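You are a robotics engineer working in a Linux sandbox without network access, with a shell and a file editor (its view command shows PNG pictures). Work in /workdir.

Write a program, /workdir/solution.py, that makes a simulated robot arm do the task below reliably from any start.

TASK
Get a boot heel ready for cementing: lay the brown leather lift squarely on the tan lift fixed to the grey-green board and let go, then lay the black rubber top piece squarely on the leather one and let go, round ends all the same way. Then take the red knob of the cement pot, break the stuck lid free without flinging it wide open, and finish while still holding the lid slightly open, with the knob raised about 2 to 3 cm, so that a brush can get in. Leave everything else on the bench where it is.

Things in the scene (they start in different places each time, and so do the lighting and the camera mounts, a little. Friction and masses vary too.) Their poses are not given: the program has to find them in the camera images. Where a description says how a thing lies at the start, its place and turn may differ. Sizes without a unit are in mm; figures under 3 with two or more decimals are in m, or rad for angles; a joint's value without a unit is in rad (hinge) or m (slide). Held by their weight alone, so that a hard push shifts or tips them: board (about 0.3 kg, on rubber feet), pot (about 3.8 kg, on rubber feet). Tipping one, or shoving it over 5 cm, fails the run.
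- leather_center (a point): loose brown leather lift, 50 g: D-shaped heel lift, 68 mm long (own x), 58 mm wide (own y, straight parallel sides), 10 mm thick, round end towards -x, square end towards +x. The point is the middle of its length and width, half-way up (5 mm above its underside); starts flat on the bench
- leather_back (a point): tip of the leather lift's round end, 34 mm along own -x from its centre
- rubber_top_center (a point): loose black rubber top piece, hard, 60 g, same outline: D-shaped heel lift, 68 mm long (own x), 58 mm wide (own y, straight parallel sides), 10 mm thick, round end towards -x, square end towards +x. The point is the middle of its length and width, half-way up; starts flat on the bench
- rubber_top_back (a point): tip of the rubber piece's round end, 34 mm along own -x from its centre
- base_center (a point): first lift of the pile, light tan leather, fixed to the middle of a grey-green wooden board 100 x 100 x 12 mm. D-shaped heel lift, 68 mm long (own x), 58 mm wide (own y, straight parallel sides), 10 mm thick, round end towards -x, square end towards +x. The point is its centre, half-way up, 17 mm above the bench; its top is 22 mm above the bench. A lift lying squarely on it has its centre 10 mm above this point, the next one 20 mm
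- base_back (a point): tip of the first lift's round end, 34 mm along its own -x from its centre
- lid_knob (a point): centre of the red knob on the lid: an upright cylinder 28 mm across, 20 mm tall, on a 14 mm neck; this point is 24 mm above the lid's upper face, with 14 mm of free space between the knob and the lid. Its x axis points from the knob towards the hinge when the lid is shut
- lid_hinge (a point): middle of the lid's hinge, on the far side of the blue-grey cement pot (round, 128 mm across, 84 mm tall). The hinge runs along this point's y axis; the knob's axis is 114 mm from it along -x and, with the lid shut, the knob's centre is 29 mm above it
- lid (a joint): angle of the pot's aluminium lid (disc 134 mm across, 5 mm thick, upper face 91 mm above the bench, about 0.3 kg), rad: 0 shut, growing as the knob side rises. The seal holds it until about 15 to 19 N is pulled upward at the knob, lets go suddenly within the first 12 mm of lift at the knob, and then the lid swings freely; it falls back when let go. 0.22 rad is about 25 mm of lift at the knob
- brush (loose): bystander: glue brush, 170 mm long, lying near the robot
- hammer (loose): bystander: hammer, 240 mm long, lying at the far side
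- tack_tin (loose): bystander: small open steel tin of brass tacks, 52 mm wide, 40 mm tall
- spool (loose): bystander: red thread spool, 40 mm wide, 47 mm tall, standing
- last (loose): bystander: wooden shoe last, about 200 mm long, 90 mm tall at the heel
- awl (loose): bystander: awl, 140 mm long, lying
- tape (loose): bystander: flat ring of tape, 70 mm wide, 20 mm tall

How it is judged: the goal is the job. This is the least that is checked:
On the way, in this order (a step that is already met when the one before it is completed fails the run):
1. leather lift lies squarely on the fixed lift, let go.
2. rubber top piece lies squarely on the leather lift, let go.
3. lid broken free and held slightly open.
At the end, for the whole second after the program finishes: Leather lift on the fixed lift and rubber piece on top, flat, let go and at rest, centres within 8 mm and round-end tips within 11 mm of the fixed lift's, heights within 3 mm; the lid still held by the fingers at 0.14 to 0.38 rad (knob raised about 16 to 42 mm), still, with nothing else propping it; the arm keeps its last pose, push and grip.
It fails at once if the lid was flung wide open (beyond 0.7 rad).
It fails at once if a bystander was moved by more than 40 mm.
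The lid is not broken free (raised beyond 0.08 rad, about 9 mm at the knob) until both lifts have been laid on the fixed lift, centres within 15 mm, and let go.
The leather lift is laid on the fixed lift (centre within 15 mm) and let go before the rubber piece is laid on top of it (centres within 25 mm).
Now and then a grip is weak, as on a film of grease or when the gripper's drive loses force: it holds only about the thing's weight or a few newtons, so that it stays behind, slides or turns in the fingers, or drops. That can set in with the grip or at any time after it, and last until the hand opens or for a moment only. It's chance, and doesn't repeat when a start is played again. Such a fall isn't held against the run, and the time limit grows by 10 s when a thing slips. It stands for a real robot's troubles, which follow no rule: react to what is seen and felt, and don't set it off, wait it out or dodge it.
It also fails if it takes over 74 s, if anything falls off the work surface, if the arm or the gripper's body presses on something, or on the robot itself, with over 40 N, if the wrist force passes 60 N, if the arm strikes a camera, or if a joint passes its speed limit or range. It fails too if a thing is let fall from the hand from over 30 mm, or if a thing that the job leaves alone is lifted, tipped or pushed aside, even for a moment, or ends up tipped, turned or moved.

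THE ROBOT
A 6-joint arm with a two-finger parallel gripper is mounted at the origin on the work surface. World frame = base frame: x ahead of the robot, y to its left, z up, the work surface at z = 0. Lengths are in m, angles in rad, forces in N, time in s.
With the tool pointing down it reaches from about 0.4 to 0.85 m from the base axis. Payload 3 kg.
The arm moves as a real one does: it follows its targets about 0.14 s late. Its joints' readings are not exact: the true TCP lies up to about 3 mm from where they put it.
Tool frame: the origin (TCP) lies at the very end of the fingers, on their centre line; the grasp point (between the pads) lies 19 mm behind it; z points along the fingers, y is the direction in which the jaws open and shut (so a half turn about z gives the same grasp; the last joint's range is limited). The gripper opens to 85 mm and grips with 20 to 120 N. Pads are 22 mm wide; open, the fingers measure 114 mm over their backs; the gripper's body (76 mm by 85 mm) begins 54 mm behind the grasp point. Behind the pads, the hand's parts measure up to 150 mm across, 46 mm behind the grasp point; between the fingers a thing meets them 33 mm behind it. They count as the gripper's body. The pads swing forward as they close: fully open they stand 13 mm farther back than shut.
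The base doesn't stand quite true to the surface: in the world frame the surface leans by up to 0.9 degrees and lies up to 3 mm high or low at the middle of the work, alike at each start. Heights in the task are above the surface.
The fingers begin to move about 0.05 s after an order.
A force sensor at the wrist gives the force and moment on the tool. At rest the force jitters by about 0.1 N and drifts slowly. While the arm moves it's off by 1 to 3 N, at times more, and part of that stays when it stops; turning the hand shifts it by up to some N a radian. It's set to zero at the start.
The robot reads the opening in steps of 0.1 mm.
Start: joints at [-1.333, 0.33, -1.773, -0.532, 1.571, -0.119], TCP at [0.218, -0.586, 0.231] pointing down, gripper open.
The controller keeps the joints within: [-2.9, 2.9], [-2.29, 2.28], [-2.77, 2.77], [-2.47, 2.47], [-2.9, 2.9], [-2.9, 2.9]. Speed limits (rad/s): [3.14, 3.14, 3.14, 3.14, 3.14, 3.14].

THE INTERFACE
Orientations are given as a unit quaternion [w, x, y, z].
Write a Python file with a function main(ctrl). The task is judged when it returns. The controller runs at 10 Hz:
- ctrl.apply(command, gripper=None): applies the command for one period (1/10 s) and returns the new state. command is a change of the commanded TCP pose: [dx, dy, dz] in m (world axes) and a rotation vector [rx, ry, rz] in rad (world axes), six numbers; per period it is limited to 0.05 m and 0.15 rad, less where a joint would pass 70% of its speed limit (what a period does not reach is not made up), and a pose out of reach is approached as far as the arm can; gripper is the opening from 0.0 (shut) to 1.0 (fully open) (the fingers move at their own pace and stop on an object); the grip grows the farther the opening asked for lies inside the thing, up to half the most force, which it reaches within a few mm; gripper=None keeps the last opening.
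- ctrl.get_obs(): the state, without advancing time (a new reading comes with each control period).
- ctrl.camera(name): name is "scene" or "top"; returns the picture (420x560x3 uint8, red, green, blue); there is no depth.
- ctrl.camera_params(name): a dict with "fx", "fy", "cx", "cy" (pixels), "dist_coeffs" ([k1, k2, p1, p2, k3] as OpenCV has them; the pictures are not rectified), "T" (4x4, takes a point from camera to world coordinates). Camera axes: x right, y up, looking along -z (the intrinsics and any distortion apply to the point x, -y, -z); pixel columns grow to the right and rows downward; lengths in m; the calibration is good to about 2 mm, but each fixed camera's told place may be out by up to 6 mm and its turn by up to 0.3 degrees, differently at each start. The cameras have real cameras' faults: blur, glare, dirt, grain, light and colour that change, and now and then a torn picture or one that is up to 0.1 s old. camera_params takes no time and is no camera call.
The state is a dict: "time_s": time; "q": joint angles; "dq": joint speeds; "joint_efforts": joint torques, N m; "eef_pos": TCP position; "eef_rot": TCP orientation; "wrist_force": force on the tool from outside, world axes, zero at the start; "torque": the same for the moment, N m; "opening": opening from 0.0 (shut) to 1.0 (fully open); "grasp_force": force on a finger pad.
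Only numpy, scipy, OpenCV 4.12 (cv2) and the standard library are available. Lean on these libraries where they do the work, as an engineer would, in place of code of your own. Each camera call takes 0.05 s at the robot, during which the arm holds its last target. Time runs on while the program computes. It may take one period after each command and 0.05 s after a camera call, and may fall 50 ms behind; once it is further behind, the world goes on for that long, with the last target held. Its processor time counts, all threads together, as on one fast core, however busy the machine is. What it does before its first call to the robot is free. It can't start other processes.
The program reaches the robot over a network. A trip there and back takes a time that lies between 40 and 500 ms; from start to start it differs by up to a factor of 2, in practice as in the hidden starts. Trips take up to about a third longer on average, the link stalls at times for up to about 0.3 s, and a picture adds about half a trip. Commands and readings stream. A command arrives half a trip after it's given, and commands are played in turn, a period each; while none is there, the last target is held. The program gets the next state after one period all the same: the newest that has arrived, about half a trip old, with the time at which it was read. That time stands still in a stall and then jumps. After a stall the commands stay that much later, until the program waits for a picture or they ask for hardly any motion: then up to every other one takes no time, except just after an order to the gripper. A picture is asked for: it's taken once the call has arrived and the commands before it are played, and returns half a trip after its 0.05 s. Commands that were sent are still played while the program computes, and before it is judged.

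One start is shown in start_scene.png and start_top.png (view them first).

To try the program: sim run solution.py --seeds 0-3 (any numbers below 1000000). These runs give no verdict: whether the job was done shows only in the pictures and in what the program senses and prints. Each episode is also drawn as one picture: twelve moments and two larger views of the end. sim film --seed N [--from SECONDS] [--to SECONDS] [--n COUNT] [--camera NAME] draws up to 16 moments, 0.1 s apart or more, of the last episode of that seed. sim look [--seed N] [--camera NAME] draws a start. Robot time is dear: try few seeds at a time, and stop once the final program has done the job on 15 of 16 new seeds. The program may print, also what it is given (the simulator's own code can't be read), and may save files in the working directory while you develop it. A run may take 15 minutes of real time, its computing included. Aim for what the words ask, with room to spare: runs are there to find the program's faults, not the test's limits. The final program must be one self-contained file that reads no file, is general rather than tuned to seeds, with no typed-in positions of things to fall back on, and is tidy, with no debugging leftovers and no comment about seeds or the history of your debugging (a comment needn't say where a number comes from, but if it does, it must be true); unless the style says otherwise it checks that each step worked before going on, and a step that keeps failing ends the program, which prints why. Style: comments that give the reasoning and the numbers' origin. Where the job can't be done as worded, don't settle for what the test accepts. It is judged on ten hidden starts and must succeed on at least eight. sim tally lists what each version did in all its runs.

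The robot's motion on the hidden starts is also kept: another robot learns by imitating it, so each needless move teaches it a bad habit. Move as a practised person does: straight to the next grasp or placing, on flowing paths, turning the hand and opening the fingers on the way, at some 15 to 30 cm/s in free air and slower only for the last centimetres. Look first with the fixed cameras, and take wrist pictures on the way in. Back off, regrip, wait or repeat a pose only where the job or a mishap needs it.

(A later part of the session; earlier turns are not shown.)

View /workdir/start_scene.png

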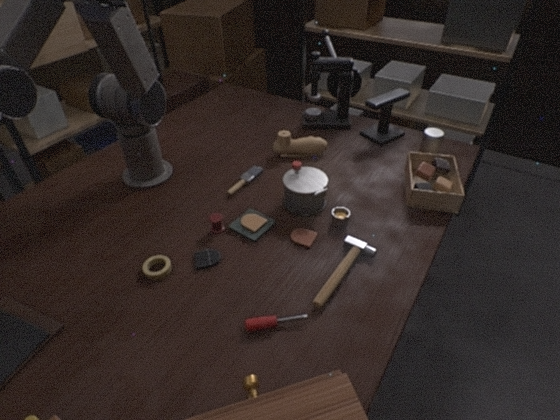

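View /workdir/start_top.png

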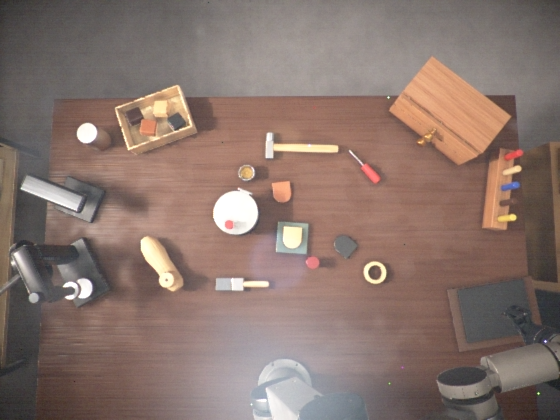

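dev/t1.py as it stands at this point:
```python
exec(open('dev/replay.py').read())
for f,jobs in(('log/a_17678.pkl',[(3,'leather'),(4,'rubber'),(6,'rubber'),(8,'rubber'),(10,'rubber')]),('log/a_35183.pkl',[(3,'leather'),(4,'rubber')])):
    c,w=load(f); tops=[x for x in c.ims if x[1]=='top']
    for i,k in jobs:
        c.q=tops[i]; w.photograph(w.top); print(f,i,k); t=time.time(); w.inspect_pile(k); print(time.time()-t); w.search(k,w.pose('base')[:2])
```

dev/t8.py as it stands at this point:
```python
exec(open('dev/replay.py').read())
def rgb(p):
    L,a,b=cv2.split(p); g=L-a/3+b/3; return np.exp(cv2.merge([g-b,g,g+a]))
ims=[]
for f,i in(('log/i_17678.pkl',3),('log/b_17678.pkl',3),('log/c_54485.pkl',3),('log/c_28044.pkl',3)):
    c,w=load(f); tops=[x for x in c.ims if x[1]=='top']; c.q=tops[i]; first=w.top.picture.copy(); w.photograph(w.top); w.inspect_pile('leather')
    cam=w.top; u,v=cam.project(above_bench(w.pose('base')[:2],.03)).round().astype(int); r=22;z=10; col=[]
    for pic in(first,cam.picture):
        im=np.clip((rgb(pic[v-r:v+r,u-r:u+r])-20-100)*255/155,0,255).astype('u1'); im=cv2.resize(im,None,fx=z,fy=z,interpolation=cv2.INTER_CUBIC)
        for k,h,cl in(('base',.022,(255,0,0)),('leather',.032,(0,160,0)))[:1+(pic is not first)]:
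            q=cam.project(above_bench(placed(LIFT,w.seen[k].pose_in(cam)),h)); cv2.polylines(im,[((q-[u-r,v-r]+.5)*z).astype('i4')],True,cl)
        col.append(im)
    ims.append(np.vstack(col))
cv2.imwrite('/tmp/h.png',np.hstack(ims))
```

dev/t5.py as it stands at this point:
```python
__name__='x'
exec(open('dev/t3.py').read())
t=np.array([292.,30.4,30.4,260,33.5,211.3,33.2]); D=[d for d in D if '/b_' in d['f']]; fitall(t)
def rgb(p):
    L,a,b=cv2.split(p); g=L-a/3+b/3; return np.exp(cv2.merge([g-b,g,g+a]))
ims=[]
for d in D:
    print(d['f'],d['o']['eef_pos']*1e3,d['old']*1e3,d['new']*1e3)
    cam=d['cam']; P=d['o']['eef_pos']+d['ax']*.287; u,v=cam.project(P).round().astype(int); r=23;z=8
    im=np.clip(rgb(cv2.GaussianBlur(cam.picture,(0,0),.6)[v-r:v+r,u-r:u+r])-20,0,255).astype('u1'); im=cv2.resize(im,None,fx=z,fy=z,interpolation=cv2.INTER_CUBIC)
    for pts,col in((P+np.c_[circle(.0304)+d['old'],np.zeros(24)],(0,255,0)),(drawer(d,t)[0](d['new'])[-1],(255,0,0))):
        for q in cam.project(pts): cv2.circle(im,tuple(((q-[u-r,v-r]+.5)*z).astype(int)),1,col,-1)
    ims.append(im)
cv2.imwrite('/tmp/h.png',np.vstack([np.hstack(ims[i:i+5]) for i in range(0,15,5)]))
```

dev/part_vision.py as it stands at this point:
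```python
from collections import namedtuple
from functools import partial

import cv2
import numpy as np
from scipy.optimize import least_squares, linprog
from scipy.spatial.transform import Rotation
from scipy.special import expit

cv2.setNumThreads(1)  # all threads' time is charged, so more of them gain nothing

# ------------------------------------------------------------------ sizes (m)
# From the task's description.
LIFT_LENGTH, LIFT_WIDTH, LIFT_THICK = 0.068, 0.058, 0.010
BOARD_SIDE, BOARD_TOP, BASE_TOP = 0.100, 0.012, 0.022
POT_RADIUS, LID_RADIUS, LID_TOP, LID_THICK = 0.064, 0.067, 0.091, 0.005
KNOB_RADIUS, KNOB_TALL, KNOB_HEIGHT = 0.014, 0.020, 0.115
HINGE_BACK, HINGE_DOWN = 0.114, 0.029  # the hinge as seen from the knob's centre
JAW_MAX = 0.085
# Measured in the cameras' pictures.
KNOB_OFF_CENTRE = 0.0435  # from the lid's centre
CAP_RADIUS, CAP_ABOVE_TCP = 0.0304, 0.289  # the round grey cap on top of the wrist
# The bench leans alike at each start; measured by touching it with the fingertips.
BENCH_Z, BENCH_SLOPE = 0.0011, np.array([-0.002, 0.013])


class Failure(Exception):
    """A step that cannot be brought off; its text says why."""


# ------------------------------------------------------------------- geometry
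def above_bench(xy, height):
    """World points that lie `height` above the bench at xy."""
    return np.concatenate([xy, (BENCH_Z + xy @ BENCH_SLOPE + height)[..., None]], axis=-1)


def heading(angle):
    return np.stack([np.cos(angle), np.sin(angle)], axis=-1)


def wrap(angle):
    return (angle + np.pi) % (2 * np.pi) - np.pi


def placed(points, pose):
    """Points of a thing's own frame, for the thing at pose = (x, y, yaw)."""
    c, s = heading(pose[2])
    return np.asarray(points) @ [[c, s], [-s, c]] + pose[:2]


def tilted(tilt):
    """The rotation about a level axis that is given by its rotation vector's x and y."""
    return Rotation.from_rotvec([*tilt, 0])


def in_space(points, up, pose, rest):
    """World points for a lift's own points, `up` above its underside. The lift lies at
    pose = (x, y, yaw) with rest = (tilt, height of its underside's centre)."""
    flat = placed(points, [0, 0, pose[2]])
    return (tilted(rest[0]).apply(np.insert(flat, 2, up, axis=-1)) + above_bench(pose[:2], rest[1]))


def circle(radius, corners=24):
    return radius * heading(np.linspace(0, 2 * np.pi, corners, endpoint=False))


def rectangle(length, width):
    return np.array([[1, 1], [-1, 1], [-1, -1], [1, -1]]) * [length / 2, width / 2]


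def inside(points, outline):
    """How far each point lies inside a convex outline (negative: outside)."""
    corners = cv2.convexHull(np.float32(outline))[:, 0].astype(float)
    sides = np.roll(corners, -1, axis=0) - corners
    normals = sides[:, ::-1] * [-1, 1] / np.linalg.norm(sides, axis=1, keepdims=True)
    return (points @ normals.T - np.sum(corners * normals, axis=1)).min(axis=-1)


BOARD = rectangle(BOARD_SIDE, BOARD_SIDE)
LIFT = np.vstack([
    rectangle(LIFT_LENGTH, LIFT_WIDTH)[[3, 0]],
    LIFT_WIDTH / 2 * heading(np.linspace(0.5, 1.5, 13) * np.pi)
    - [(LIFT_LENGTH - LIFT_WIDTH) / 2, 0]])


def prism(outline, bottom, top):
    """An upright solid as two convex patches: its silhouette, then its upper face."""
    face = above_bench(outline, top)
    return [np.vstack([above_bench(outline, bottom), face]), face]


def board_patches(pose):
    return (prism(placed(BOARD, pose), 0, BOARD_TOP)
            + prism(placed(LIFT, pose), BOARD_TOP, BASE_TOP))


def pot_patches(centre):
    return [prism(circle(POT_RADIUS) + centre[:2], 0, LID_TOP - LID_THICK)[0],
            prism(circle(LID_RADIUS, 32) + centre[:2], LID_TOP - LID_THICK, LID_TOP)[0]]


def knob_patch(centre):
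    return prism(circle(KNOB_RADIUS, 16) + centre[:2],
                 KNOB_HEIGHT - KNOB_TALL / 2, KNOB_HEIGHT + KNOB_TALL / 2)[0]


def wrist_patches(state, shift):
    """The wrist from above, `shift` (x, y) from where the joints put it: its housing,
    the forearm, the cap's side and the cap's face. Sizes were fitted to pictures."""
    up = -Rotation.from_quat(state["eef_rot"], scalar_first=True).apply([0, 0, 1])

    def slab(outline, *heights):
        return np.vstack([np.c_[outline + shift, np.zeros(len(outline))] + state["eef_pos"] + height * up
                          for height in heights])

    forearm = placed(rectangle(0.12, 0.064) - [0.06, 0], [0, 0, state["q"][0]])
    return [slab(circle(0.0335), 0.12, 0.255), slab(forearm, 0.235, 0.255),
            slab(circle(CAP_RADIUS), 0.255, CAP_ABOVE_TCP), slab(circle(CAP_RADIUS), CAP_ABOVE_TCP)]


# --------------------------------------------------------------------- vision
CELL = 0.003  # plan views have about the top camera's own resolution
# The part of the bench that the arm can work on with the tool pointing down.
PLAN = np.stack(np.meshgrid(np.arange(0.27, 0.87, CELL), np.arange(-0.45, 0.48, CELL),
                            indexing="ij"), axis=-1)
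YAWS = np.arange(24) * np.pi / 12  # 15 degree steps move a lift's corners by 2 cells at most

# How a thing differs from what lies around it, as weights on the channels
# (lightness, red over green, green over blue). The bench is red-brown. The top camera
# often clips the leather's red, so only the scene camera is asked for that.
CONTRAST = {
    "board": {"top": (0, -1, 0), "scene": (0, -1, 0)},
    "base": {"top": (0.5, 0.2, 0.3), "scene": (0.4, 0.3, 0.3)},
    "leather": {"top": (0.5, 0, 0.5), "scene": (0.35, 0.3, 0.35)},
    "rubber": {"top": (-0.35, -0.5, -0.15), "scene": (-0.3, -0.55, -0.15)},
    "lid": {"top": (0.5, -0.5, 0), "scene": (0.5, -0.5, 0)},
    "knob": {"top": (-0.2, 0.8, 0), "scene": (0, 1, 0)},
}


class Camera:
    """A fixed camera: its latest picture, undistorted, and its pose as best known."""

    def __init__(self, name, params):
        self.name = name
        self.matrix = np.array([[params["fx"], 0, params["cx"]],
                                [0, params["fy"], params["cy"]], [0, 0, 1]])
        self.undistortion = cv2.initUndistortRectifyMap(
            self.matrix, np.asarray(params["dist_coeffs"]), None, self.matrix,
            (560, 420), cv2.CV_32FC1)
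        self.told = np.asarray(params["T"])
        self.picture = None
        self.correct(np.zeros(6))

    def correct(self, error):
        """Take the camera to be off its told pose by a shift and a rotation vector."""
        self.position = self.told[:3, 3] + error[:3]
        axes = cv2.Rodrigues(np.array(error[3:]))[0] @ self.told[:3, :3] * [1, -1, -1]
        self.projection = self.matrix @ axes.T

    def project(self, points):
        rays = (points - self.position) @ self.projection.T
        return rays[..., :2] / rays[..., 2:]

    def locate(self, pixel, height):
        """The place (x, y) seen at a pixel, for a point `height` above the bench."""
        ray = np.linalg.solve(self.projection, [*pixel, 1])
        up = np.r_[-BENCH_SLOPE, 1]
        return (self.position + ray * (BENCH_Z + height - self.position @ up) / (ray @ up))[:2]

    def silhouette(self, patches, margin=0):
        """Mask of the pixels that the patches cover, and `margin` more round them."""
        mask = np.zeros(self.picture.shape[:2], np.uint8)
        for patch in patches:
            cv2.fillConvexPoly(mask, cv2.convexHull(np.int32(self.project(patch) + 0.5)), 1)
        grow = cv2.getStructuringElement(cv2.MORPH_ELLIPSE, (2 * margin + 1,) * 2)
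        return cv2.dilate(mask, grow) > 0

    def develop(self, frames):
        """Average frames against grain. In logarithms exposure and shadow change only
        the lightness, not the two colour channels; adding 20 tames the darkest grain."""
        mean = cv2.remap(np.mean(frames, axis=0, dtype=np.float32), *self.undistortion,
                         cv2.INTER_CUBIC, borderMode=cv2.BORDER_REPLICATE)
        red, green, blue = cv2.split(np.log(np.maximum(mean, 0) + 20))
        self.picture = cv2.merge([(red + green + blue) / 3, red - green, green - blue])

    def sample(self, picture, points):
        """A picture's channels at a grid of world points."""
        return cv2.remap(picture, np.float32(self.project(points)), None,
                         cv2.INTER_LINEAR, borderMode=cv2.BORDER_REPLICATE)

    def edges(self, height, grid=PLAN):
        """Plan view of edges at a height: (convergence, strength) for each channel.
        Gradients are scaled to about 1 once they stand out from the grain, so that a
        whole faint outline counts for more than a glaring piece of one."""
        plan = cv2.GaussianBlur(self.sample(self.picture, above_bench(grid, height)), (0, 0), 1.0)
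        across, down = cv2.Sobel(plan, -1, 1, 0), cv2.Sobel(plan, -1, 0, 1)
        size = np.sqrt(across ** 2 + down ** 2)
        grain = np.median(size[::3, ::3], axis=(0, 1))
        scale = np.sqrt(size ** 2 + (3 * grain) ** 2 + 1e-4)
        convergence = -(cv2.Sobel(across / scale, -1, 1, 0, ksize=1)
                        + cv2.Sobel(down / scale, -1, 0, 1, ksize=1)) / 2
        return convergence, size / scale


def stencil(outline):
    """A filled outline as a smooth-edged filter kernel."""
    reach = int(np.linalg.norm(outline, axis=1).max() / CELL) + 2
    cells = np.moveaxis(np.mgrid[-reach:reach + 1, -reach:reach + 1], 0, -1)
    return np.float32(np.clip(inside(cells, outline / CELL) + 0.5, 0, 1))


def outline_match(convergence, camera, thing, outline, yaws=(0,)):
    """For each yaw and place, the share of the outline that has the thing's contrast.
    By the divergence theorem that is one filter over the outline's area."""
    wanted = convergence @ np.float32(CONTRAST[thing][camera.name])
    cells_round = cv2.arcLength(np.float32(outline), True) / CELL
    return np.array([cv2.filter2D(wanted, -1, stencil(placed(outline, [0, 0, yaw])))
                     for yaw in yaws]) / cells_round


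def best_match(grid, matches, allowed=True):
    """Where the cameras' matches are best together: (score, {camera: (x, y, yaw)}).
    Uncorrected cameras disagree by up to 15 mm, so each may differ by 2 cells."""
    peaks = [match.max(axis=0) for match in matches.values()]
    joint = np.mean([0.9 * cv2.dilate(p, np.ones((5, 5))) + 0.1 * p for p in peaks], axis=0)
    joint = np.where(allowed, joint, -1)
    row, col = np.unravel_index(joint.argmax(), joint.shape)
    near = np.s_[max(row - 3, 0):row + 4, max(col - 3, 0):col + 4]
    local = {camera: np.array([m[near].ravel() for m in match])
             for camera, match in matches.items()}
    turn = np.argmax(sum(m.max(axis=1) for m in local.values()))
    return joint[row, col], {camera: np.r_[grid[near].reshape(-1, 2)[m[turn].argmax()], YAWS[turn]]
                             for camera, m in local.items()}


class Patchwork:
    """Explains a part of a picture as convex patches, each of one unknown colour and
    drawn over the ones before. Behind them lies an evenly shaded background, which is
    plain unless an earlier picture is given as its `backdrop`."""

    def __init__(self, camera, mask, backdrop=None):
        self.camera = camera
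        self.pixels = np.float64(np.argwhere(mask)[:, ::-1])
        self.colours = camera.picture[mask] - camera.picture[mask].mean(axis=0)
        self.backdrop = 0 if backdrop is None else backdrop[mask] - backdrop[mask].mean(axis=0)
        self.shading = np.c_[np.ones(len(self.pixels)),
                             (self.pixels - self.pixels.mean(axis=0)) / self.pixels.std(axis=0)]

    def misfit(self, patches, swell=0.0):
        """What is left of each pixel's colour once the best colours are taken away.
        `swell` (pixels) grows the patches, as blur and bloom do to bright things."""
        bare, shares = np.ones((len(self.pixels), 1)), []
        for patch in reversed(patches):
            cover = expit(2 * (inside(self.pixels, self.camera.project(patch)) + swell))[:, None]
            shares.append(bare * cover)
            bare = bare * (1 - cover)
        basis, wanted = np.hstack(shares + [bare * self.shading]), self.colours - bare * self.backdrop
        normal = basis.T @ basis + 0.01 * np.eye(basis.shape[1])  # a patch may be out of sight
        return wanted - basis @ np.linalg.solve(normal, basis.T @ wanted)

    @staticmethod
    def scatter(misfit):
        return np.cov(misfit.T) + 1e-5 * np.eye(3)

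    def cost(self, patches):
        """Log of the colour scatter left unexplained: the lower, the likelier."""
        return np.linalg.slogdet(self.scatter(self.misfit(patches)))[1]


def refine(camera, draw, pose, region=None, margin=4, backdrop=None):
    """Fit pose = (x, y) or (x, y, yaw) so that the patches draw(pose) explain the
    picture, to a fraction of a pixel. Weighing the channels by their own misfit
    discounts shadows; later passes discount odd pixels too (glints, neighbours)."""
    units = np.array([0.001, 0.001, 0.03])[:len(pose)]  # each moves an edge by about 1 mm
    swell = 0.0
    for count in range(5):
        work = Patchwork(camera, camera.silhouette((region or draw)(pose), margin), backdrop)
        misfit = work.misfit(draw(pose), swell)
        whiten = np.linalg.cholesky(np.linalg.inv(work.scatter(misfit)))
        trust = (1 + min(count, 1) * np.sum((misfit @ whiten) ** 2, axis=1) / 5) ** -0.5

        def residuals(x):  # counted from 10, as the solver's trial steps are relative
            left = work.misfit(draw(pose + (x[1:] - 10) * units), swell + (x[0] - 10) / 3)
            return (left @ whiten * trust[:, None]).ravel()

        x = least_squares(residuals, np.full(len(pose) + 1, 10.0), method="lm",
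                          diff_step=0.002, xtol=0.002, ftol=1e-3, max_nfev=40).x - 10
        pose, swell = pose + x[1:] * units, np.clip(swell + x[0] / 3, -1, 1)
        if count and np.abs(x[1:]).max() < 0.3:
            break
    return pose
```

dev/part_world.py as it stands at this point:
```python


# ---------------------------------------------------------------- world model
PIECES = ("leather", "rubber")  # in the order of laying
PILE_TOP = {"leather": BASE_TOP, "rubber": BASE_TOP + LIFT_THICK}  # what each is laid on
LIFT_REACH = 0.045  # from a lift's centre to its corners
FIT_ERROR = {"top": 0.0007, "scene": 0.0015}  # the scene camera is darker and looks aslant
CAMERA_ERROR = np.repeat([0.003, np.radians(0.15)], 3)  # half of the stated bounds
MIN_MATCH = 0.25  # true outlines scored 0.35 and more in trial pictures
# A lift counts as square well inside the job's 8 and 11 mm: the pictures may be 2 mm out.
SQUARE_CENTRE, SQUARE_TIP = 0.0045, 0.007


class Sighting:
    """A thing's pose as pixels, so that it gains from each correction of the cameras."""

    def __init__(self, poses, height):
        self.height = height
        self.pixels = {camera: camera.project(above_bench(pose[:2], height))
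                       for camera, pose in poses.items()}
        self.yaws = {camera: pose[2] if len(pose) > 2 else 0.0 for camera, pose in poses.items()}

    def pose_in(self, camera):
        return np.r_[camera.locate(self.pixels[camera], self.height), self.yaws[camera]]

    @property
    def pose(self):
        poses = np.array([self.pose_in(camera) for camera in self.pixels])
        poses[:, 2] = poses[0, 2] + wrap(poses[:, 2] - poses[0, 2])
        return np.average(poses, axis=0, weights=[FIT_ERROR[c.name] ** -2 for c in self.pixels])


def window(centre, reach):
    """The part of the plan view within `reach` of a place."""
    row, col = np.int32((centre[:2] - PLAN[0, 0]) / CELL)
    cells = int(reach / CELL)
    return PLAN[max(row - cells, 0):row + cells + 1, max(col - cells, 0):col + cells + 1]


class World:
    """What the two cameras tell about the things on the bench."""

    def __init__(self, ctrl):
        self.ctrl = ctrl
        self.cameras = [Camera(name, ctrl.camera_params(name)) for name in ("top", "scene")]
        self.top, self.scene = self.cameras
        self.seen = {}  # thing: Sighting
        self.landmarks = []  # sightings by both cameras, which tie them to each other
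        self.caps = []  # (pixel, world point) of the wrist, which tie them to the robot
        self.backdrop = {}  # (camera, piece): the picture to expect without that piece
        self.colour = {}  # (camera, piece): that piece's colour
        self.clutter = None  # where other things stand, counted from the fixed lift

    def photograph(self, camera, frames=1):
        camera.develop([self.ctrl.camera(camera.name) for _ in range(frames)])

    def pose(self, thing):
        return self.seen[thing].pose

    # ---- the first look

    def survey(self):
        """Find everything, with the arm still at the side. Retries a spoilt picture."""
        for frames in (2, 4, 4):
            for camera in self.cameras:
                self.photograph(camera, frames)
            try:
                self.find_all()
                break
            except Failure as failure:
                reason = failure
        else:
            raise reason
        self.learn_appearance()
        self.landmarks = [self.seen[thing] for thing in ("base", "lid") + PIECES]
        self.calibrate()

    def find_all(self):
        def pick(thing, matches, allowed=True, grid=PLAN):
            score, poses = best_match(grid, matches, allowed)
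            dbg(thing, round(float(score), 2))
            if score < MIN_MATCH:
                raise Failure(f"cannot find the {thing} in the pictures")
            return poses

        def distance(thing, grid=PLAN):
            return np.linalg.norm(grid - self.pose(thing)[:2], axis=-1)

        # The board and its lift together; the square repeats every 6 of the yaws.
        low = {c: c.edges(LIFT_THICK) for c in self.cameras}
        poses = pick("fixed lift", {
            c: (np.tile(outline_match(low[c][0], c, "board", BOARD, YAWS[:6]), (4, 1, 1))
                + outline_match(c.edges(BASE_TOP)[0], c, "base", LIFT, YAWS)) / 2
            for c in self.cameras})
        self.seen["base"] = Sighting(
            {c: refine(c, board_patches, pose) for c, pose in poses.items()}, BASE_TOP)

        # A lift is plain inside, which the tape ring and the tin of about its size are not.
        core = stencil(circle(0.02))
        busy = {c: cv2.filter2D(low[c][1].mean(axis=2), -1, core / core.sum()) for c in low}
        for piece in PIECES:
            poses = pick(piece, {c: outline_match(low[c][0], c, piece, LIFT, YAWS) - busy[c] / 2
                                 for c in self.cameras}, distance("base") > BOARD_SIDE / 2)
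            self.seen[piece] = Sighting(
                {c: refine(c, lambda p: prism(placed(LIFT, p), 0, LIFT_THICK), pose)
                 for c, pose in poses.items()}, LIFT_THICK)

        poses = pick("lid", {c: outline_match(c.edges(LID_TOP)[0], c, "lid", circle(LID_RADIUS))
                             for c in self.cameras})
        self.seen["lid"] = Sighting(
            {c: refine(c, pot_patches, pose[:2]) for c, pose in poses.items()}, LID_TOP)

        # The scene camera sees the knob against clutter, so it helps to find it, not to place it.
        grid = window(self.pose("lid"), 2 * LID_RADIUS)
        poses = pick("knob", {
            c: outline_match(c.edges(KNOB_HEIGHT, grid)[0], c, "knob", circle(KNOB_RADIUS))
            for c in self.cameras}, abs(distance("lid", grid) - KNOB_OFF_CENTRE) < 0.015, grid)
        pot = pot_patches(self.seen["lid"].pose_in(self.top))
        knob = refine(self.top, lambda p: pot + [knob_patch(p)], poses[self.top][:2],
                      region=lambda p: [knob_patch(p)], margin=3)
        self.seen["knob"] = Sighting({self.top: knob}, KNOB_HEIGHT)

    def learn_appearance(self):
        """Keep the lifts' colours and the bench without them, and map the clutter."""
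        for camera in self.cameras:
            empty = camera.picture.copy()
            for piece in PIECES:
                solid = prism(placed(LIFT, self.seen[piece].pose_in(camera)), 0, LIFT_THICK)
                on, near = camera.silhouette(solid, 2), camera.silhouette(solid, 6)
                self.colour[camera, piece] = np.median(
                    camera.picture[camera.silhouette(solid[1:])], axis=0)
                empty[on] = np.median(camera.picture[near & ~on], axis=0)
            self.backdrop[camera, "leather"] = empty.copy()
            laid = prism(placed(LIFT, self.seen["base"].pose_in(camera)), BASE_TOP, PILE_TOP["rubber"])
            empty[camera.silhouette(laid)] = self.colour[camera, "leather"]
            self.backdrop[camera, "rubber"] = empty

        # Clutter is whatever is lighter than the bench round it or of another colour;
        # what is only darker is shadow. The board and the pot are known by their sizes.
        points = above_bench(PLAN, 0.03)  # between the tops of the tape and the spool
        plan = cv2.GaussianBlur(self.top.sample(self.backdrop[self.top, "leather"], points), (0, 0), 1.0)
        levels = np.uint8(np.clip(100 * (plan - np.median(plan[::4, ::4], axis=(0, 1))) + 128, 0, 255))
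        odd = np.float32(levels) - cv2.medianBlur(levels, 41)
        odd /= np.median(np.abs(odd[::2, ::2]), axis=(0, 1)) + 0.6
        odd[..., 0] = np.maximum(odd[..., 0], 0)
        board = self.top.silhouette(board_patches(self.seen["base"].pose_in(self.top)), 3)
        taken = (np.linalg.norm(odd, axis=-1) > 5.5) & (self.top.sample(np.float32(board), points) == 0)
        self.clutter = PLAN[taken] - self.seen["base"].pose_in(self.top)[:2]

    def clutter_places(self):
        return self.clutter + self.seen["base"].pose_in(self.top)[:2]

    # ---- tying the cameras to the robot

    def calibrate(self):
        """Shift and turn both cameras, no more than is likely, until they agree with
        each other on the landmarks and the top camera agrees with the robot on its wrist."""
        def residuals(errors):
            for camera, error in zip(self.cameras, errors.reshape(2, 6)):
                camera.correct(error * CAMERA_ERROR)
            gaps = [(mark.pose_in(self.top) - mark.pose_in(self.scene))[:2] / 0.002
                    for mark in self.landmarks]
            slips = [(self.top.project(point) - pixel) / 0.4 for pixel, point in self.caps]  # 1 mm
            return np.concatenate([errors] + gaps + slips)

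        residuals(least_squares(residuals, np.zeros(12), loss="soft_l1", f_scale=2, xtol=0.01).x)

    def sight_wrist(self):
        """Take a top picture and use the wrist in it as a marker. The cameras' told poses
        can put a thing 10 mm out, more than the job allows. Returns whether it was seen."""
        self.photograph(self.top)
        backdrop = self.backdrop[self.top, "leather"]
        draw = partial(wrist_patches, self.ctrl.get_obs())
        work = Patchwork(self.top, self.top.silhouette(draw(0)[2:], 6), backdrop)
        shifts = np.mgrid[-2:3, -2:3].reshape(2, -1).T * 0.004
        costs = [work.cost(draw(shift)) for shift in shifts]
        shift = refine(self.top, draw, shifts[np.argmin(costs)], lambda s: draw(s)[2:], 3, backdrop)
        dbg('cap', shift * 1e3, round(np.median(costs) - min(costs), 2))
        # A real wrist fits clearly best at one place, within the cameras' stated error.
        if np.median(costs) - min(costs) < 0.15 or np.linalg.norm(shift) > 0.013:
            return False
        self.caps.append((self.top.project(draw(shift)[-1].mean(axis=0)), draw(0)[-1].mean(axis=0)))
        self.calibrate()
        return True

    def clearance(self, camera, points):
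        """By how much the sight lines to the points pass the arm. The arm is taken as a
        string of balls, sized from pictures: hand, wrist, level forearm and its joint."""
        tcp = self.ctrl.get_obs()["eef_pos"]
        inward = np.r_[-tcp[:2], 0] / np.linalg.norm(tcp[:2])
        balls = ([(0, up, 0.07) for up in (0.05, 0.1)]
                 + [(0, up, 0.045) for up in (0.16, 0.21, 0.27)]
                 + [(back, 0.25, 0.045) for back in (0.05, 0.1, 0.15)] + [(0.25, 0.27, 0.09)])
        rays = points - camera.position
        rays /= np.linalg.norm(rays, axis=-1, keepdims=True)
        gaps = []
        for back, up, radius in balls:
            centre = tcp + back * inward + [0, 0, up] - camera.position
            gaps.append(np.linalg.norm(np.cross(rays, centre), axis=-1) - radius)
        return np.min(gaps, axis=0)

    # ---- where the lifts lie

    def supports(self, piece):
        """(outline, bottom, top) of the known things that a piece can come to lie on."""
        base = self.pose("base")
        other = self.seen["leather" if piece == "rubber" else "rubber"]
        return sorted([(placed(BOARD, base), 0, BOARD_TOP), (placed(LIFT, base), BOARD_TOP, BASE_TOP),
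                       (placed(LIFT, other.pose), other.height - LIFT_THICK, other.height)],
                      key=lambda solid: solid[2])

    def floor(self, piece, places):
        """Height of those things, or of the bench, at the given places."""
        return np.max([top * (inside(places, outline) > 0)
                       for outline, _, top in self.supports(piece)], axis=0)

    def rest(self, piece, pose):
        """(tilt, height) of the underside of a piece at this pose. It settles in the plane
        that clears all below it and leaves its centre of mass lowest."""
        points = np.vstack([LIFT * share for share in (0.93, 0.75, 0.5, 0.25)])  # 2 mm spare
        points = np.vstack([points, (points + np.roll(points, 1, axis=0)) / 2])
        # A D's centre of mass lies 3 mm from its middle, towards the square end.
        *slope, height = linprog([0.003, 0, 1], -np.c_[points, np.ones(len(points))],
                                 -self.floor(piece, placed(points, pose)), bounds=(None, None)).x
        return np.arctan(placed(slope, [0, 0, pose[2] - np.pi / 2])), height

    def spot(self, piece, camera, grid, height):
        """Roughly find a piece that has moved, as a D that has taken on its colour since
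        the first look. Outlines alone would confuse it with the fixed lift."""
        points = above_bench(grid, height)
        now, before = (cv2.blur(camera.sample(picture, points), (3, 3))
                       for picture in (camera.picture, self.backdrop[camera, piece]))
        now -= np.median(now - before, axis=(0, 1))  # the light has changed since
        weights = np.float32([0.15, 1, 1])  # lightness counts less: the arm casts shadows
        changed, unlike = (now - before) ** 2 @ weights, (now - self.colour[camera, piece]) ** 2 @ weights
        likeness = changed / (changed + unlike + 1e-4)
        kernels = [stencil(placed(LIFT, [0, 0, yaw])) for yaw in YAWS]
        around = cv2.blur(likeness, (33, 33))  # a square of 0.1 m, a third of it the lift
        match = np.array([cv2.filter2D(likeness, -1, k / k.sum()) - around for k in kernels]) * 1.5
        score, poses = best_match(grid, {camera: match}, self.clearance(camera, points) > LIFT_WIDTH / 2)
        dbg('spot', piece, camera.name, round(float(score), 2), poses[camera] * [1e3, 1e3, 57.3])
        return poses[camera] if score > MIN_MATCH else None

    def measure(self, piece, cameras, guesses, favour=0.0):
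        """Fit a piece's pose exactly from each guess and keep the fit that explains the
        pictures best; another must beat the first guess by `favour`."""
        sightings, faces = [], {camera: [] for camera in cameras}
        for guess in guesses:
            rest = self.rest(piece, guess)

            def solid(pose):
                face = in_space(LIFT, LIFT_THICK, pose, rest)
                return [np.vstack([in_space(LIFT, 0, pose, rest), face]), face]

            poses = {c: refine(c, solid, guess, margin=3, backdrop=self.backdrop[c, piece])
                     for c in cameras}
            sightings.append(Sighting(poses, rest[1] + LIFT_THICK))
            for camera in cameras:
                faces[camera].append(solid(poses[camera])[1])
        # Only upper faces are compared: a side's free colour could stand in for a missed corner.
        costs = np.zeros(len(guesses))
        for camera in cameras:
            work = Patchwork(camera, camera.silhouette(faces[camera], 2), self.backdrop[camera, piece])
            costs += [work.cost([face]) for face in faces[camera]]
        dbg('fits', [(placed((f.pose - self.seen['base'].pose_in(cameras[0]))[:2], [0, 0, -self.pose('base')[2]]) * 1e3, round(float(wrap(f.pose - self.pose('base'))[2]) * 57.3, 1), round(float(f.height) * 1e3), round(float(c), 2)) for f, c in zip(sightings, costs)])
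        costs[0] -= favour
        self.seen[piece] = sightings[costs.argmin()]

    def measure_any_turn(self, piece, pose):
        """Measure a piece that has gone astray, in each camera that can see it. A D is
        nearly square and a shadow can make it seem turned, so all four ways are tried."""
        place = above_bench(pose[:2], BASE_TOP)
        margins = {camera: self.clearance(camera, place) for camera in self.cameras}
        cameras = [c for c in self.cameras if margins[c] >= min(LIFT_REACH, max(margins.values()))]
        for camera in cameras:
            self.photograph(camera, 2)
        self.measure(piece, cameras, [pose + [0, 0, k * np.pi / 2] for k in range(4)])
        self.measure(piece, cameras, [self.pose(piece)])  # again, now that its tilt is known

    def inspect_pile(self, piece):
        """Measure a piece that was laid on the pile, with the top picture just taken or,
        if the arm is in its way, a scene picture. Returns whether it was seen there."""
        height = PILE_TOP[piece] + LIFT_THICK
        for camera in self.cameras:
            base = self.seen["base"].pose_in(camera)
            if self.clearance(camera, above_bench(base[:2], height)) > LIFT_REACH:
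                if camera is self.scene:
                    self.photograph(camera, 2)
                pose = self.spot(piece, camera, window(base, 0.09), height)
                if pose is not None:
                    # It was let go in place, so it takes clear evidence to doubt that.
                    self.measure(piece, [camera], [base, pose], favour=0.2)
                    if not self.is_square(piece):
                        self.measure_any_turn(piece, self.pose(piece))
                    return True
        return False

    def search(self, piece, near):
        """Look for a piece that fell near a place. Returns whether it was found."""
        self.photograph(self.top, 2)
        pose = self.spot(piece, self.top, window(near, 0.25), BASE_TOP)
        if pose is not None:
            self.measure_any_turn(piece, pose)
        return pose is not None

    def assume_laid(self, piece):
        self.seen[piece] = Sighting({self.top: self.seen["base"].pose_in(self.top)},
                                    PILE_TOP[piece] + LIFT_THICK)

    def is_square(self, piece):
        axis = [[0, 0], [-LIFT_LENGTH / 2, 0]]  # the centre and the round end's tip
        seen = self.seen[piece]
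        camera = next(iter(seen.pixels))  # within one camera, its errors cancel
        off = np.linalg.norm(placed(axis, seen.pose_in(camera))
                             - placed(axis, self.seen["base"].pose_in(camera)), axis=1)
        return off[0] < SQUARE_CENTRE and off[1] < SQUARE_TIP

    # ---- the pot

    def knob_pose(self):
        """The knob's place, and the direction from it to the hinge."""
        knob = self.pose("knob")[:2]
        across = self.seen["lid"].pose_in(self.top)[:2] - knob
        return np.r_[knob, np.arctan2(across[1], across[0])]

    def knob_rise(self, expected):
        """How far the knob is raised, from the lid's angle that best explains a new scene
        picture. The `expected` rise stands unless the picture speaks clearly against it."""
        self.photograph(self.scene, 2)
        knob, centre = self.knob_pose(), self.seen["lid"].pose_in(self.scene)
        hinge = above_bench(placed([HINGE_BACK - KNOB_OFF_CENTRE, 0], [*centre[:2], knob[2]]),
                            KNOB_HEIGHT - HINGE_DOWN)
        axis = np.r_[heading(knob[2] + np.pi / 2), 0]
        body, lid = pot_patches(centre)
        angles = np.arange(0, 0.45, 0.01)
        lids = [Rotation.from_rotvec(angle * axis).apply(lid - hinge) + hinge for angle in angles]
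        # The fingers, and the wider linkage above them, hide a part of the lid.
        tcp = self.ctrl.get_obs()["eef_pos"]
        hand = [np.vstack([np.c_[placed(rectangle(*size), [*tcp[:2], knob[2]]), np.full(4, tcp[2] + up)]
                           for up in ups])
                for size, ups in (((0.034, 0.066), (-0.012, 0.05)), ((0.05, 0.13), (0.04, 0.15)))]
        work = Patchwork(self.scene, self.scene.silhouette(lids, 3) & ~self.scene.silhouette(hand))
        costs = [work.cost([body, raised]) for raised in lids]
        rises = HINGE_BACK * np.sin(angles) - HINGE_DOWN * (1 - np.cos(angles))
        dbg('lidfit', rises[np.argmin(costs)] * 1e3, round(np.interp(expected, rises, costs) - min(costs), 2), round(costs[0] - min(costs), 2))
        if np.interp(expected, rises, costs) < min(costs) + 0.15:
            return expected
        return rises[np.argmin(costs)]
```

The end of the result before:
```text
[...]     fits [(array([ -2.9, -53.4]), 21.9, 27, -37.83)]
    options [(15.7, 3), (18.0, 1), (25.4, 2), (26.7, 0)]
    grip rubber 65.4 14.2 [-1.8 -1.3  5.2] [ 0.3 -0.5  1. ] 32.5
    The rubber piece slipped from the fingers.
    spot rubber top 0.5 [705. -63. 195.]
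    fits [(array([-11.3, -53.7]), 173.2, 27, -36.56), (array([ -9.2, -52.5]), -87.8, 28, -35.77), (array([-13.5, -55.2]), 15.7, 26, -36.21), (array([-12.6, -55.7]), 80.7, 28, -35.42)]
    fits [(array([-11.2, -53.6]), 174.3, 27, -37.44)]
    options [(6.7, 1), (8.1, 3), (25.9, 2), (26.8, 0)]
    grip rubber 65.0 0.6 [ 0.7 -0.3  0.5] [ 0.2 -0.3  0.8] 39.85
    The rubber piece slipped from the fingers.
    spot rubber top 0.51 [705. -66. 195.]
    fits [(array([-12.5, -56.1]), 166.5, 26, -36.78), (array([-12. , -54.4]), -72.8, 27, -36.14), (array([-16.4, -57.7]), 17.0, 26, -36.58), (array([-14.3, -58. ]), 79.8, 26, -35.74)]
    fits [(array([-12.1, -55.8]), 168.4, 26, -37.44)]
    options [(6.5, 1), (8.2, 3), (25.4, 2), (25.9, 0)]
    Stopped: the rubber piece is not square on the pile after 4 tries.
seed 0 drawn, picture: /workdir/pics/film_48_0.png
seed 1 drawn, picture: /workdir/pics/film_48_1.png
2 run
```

```bash
cd /workdir; cat > dev/t9.py <<'E'
exec(open('dev/replay.py').read())
def rgb(p):
    L,a,b=cv2.split(p); g=L-a/3+b/3; return np.exp(cv2.merge([g-b,g,g+a]))
cols=[]
for f in ('log/j_17678.pkl','log/i_17678.pkl'):
  c,w=load(f); names=''.join(x[1][0] for x in c.ims); ON=False
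  for x in c.ims[4:7]:
    c.q=x; w.sight_wrist()
  ON=True
  idx=[i for i in range(4,len(names)) if names[i:i+4]=='ttss'][:4 if 'j_' in f else 2]
  for i in idx:
    w.assume_laid('leather'); w.top.develop([x[2] for x in c.ims[i:i+2]]); w.scene.develop([x[2] for x in c.ims[i+2:i+4]]); c.o=c.ims[i+3][3]
    p=w.spot('rubber',w.top,window(w.pose('base'),.15),BASE_TOP); w.photograph=lambda *a:None; t=time.time(); w.measure_any_turn('rubber',p); print(time.time()-t)
    col=[]
    for cam in w.cameras:
        u,v=cam.project(above_bench(p[:2],.02)).round().astype(int); r=22;z=7
        im=rgb(cam.picture[v-r:v+r,u-r:u+r]); im=cv2.resize(((im-im.min())/(im.max()-im.min())*255).astype('u1'),None,fx=z,fy=z,interpolation=cv2.INTER_CUBIC)
        P=w.seen['rubber'].pose_in(cam); rest=w.rest('rubber',w.pose('rubber'))
        q=cam.project(in_space(LIFT,.01,P,rest)); cv2.polylines(im,[((q-[u-r,v-r]+.5)*z).astype('i4')],True,(0,255,0)); col.append(im)
    print('rest',rest[0]*57.3,rest[1]*1e3); cols.append(np.vstack(col))
cv2.imwrite('/tmp/h.png',np.hstack(cols))
E
OMP_NUM_THREADS=1 python3 dev/t9.py
```

View /tmp/h.png

```text
    spot rubber top 0.47 [711. -60. 195.]
    fits [(array([ -2.7, -51.2]), 179.8, 26, -36.38), (array([ -3. , -51.2]), -115.6, 28, -36.44), (array([ -6.2, -53.1]), 15.4, 26, -36.16), (array([ -4.7, -53.8]), 93.0, 28, -35.85)]
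    fits [(array([ -2.2, -51.7]), -124.0, 30, -37.13)]
0.55596923828125
rest [28.8 -0.7] 20.61646862336163
    spot rubber top 0.48 [717. -60. 195.]
    fits [(array([  4.3, -51.7]), -169.6, 26, -36.62), (array([  2.9, -52.2]), -132.1, 27, -36.47), (array([ -0.4, -53.5]), 22.4, 26, -37.64), (array([  5.2, -55.1]), 108.0, 26, -36.12)]
    fits [(array([ -0.1, -53.5]), 22.0, 26, -38.06)]
0.6138253211975098
rest [27.6  8.8] 15.602131782927462
    spot rubber top 0.49 [705. -63. 195.]
    fits [(array([-11.3, -53.7]), 173.1, 26, -36.47), (array([ -8.8, -52.3]), -80.5, 28, -35.8), (array([-13.4, -55.2]), 15.5, 26, -36.14), (array([-13.1, -55.8]), 81.5, 28, -35.34)]
    fits [(array([-11. , -53.6]), 174.5, 26, -37.46)]
0.48554444313049316
rest [30.5  7.4] 16.27731808193599
    spot rubber top 0.51 [705. -66. 195.]
    fits [(array([-11.3, -56.6]), 170.3, 19, -36.48), (array([-11.6, -54.5]), -73.8, 27, -36.24), (array([-14.8, -58.3]), 15.3, 20, -36.44), (array([-14.3, -58. ]), 79.8, 26, -35.86)]
    fits [(array([-11.1, -56.6]), 171.0, 19, -36.8)]
0.5287652015686035
rest [19.2  3.1] 9.491888586923265
    spot rubber top 0.48 [711. -63. 195.]
    fits [(array([ -0.9, -53. ]), 179.4, 20, -36.51), (array([ -3.6, -52.8]), -124.3, 27, -36.01), (array([ -6.6, -53.7]), 16.2, 26, -36.59), (array([ -4.7, -55. ]), 89.1, 26, -35.95)]
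    fits [(array([ -5.8, -53.9]), 18.6, 26, -38.06)]
0.5752050876617432
rest [27.9  7. ] 15.602131782927462
    spot rubber top 0.5 [717. -60. 195.]
    fits [(array([  3.9, -53.9]), 178.3, 26, -36.89), (array([  3.9, -53.6]), -104.5, 28, -36.77), (array([ -0.5, -55.3]), 16.4, 26, -37.61), (array([  3.2, -56.4]), 95.6, 26, -36.55)]
    fits [(array([  0.2, -55.6]), 15.9, 26, -38.56)]
0.6005792617797852
rest [28.2  5.6] 15.602131782927462
```

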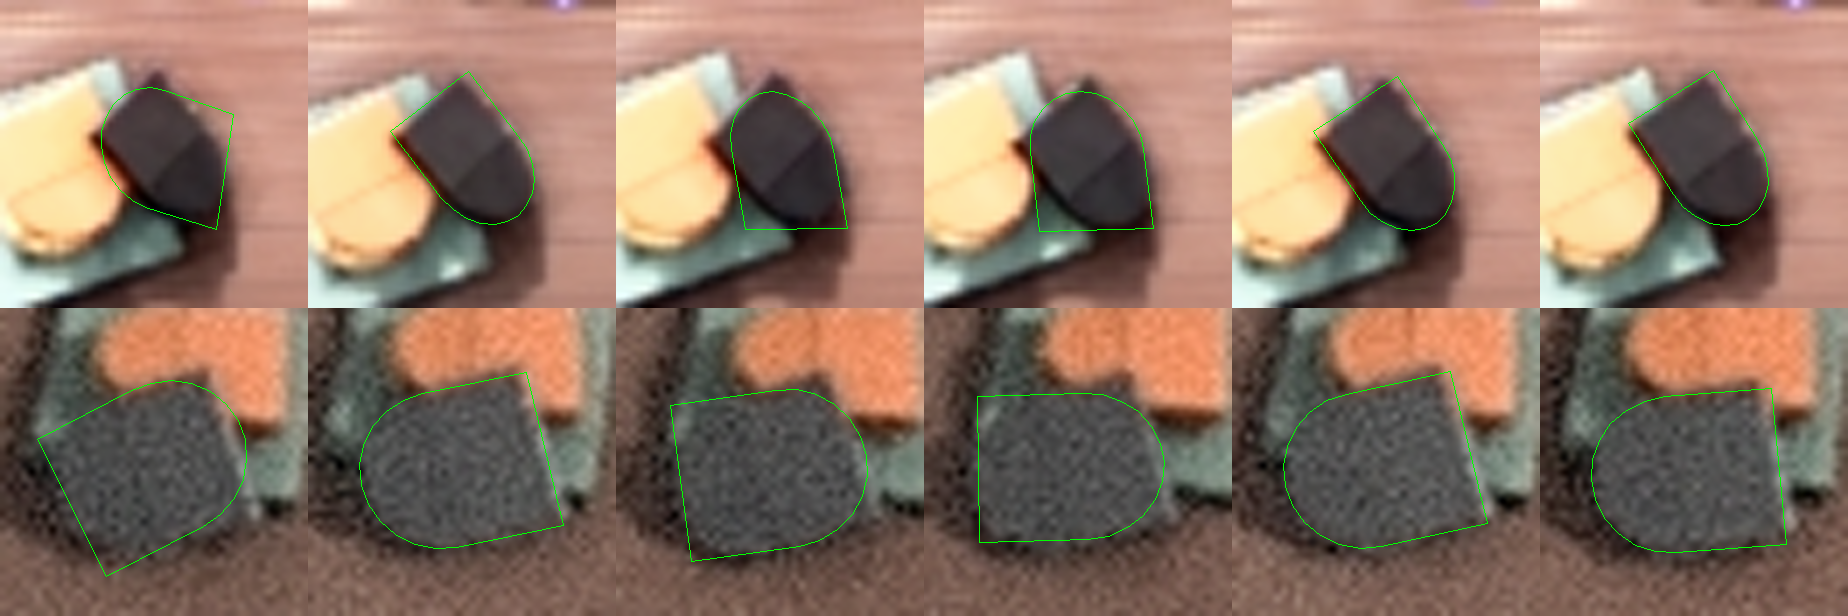

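```bash
cd /workdir; cp dev/part_vision.py /tmp/pv.bak; cp dev/part_world.py /tmp/pw.bak; python3 - <<'E'
p='/workdir/dev/part_vision.py'; s=open(p).read()
s=s.replace("def __init__(self, camera, mask, backdrop=None):","def __init__(self, camera, mask, backdrop=None, shadows=False):")
s=s.replace('''plain unless an earlier picture is given as its `backdrop`."""''','''plain unless an earlier picture is given as its `backdrop`. Where deep `shadows` may
    pass for a part of the thing, lightness is ignored and only colour counts."""''')
s=s.replace("        self.camera = camera\n        self.pixels","        self.camera = camera\n        self.channels = np.array([not shadows, 1, 1])\n        self.pixels")
s=s.replace("return wanted - basis @ np.linalg.solve(normal, basis.T @ wanted)","return (wanted - basis @ np.linalg.solve(normal, basis.T @ wanted)) * self.channels")
s=s.replace("margin=4, backdrop=None):","margin=4, **options):").replace("margin), backdrop)","margin), **options)")
open(p,'w').write(s)
p='/workdir/dev/part_world.py'; s=open(p).read()
s=s.replace("draw(s)[2:], 3, backdrop)","draw(s)[2:], 3, backdrop=backdrop)")
s=s.replace("backdrop=self.backdrop[c, piece])","backdrop=self.backdrop[c, piece], shadows=True)").replace("2), self.backdrop[camera, piece])","2), self.backdrop[camera, piece], shadows=True)")
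open(p,'w').write(s)
E
OMP_NUM_THREADS=1 python3 dev/t9.py
cat > dev/t10.py <<'E'
exec(open('dev/replay.py').read())
for f in sorted(glob.glob('log/[bcij]_*'))+['log/a_17678.pkl']:
    if '18734' in f: continue
    c,w=load(f); tops=[x for x in c.ims if x[1]=='top']; G=[]; dbg=lambda *a:G.append(a[1]) if a[0]=='fits' else 0
    w.measure_any_turn=lambda *a:0
    for i,k in ((3,'leather'),(4,'rubber'))[:1+(f[4] in 'abc')]:
        c.q=tops[i]; w.photograph(w.top); w.inspect_pile(k)
    print(f,*[' '.join('%s %5.1f %.2f'%(g[0],g[1],g[3]-h[0][3]) for g in h).ljust(55) for h in G])
E
OMP_NUM_THREADS=1 python3 dev/t10.py; sed -i 's/shadows=True/shadows=False/' dev/part_world.py; echo; OMP_NUM_THREADS=1 python3 dev/t10.py;  sed -i 's/shadows=False/shadows=True/' dev/part_world.py
```

```text
    spot rubber top 0.47 [711. -60. 195.]
    fits [(array([  1.2, -51.3]), -174.2, 26, -51.43), (array([ -1.4, -51.5]), -112.0, 28, -51.69), (array([ -6.4, -54.3]), 20.4, 26, -52.09), (array([ -3.4, -53.9]), 91.0, 28, -51.01)]
    fits [(array([ -6.2, -54.6]), 20.0, 26, -52.64)]
0.6462268829345703
rest [27.8  7.7] 15.602131782927462
    spot rubber top 0.48 [717. -60. 195.]
    fits [(array([  7.6, -51.6]), -163.4, 26, -51.4), (array([  4.9, -52.3]), -129.5, 27, -51.54), (array([ -0.4, -54.5]), 20.8, 26, -52.2), (array([  5.2, -54.9]), 105.6, 26, -51.07)]
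    fits [(array([  0., -55.]), 22.8, 26, -52.57)]
0.6843810081481934
rest [27.5  9.2] 15.602131782927462
    spot rubber top 0.49 [705. -63. 195.]
    fits [(array([ -9.1, -53.3]), -154.0, 26, -51.53), (array([ -8.1, -53.6]), -135.9, 28, -51.38), (array([-13.3, -54.7]), 0.5, 26, -50.77), (array([-10.4, -56.2]), 77.5, 28, -50.46)]
    fits [(array([ -9. , -54.3]), -152.6, 29, -51.81)]
0.7275621891021729
rest [25.   7.3] 18.93381403378854
    spot rubber top 0.51 [705. -66. 195.]
    fits [(array([ -9. , -56.3]), -160.0, 19, -51.45), (array([ -9.9, -55.3]), -94.7, 27, -51.07), (array([-14.3, -58. ]), 4.7, 20, -51.04), (array([-12.8, -58.3]), 78.6, 26, -50.92)]
    fits [(array([-12.8, -55.6]), -151.4, 27, -52.25)]
0.6084423065185547
rest [24.5  4.1] 18.76734864910505
    spot rubber top 0.48 [711. -63. 195.]
    fits [(array([  3.3, -53.7]), -174.9, 20, -51.24), (array([ -2.7, -53.4]), -124.6, 27, -51.42), (array([ -7.9, -55. ]), 14.8, 26, -51.97), (array([ -3.5, -55.2]), 88.5, 26, -50.94)]
    fits [(array([ -6.7, -55.6]), 18.0, 26, -52.63)]
0.5603165626525879
rest [28.   6.7] 15.602131782927462
    spot rubber top 0.5 [717. -60. 195.]
    fits [(array([  5. , -54.2]), 179.3, 26, -51.83), (array([  4.7, -53.8]), -102.9, 28, -51.79), (array([  0.6, -55.2]), 11.3, 26, -52.4), (array([  5.2, -56. ]), 94.9, 26, -51.69)]
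    fits [(array([  1. , -55.9]), 13.1, 26, -52.86)]
0.5169637203216553
rest [28.4  4.1] 15.602131782927462
log/b_17678.pkl [-2.6  0.8]  -0.3 0.00 [-3.2  0.9]  -0.5 -0.10          [-1.9  1.5]   0.0 0.00 [-2.   1.5]  -0.1 -0.01         
log/b_29107.pkl [ 0.1 -0.1]   0.6 0.00 [ 0.1 -0.1]   0.6 0.00           [-1.1 -2.5]   0.5 0.00 [-1.1 -2.6]   0.4 0.01          
log/b_42137.pkl [-1.1 -1.2]  -0.5 0.00 [-1.1 -1.6]  -0.8 -0.08          [-1.1 -1.8]   2.2 0.00 [-1.  -1.9]   2.4 -0.01         
log/c_14474.pkl [0.  0.2]  -0.4 0.00 [-0.2 -0.2]  -1.3 0.04             [-1.7  1.1]  -5.2 0.00 [-1.5  0.9]  -4.7 0.01          
log/c_27631.pkl [-0.   1.6]  -1.1 0.00 [-0.4  1.8]  -0.8 -0.02          [-0.9  0.8]   1.8 0.00 [-0.8  0.7]   2.0 0.01          
log/c_28044.pkl [-0.5  0.6]   9.8 0.00 [ 5.2 -2.9] 106.2 0.47           [-1.2  0.7]   1.6 0.00 [-1.3  0.8]   0.7 0.01          
log/c_49631.pkl [ 0.6 -0.4]  -2.4 0.00 [ 0.5 -0.4]  -2.0 0.00           [-0.4  0.2]   0.9 0.00 [-0.4  0.2]   1.0 0.01          
log/c_54485.pkl [-2.   1.9]  -0.2 0.00 [-2.4  2.3]  -0.2 0.06           [-1.6  1.8]   2.2 0.00 [0.2 0.7]   3.7 -0.01           
log/c_54798.pkl [1.2 0.5]  -1.2 0.00 [1.5 0.3]  -0.3 0.02               [-4.   3.4]  -4.1 0.00 [-4.   3.3]  -4.2 0.00          
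log/i_17678.pkl [-1.5 -2.5]   1.2 0.00 [-1.6 -2.5]   1.1 0.00          
log/i_35183.pkl [-4.2  6.4]  -0.7 0.00 [ -9.6 -59.2] -26.2 -3.38       
log/j_17678.pkl [-0.5 -2.4]   0.8 0.00 [-0.9 -2.5]   0.6 -0.02         
log/j_35183.pkl [-4.2  6.5]  -1.9 0.00 [ -9.8 -59.6] -26.1 -3.48       
log/a_17678.pkl [-1.8 -1. ]   0.7 0.00 [-2.3 -0.9]   0.4 -0.12          [-1.7  0.2]  -1.0 0.00 [-1.7  0.2]  -1.0 0.00          

log/b_17678.pkl [-1.3  0.8]  -0.1 0.00 [-2.7  0.7]  -0.5 -0.23          [-2.3  1.3]   0.1 0.00 [-2.4  1.3]   0.0 0.00          
log/b_29107.pkl [-0.1  1.8]   0.3 0.00 [-0.2  1.9]   0.5 -0.01          [-0.4 -3.9]   0.9 0.00 [-0.5 -4.2]   0.8 0.00          
log/b_42137.pkl [-1. -1.]   0.3 0.00 [-1.  -1.2]  -0.1 -0.07            [-0.7 -1.6]   2.6 0.00 [ 0.3 -3.7]   2.1 -0.34         
log/c_14474.pkl [ 0.7 -0.8]   0.3 0.00 [ 0.6 -0.9]  -0.3 0.00           [-1.   0.5]  -3.7 0.00 [-0.9  0.3]  -3.2 0.01          
log/c_27631.pkl [-0.4  1.4]  -1.5 0.00 [-0.5  1.5]  -1.4 0.00           [-1.2  0.5]   1.2 0.00 [-1.1  0.4]   1.4 0.00          
log/c_28044.pkl [ 0.2 -1.2]   4.7 0.00 [ 6.6 -3.3] 101.3 0.74           [-1.2 -2.4]  -0.6 0.00 [-1.1 -2.6]  -1.2 0.00          
log/c_49631.pkl [1.4 0.8]  -2.1 0.00 [1.5 1. ]  -2.1 0.01               [-0.7 -0.1]   0.4 0.00 [-0.7 -0.1]   0.4 0.00          
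log/c_54485.pkl [-2.9  2.8]  -0.3 0.00 [-3.   2.8]  -0.2 0.00           [ 1.3 -0.3]   4.5 0.00 [ 2.3 -0.7]   5.8 0.01          
log/c_54798.pkl [0.7 0.8]   0.4 0.00 [1.4 0.4]   2.3 -0.01              [ 2.2 -1. ]   0.6 0.00 [ 2.4 -1.1]   0.8 -0.01         
log/i_17678.pkl [-0.8 -2.3]   1.2 0.00 [-1.3 -2.4]   1.5 -0.01         
log/i_35183.pkl [-3.7  2.7]  -1.9 0.00 [-10.1 -61.1] -24.0 -4.13       
log/j_17678.pkl [ 0.  -2.4]   0.9 0.00 [-0.5 -2.5]   1.0 0.00          
log/j_35183.pkl [-5.6  1.2]   3.5 0.00 [-10.2 -61.2] -24.1 -4.31       
log/a_17678.pkl [-1.2 -1.1]   0.7 0.00 [-1.7 -1. ]   0.3 -0.08          [-2.2  0.1]  -0.9 0.00 [-2.6 -0. ]  -1.0 0.03
```

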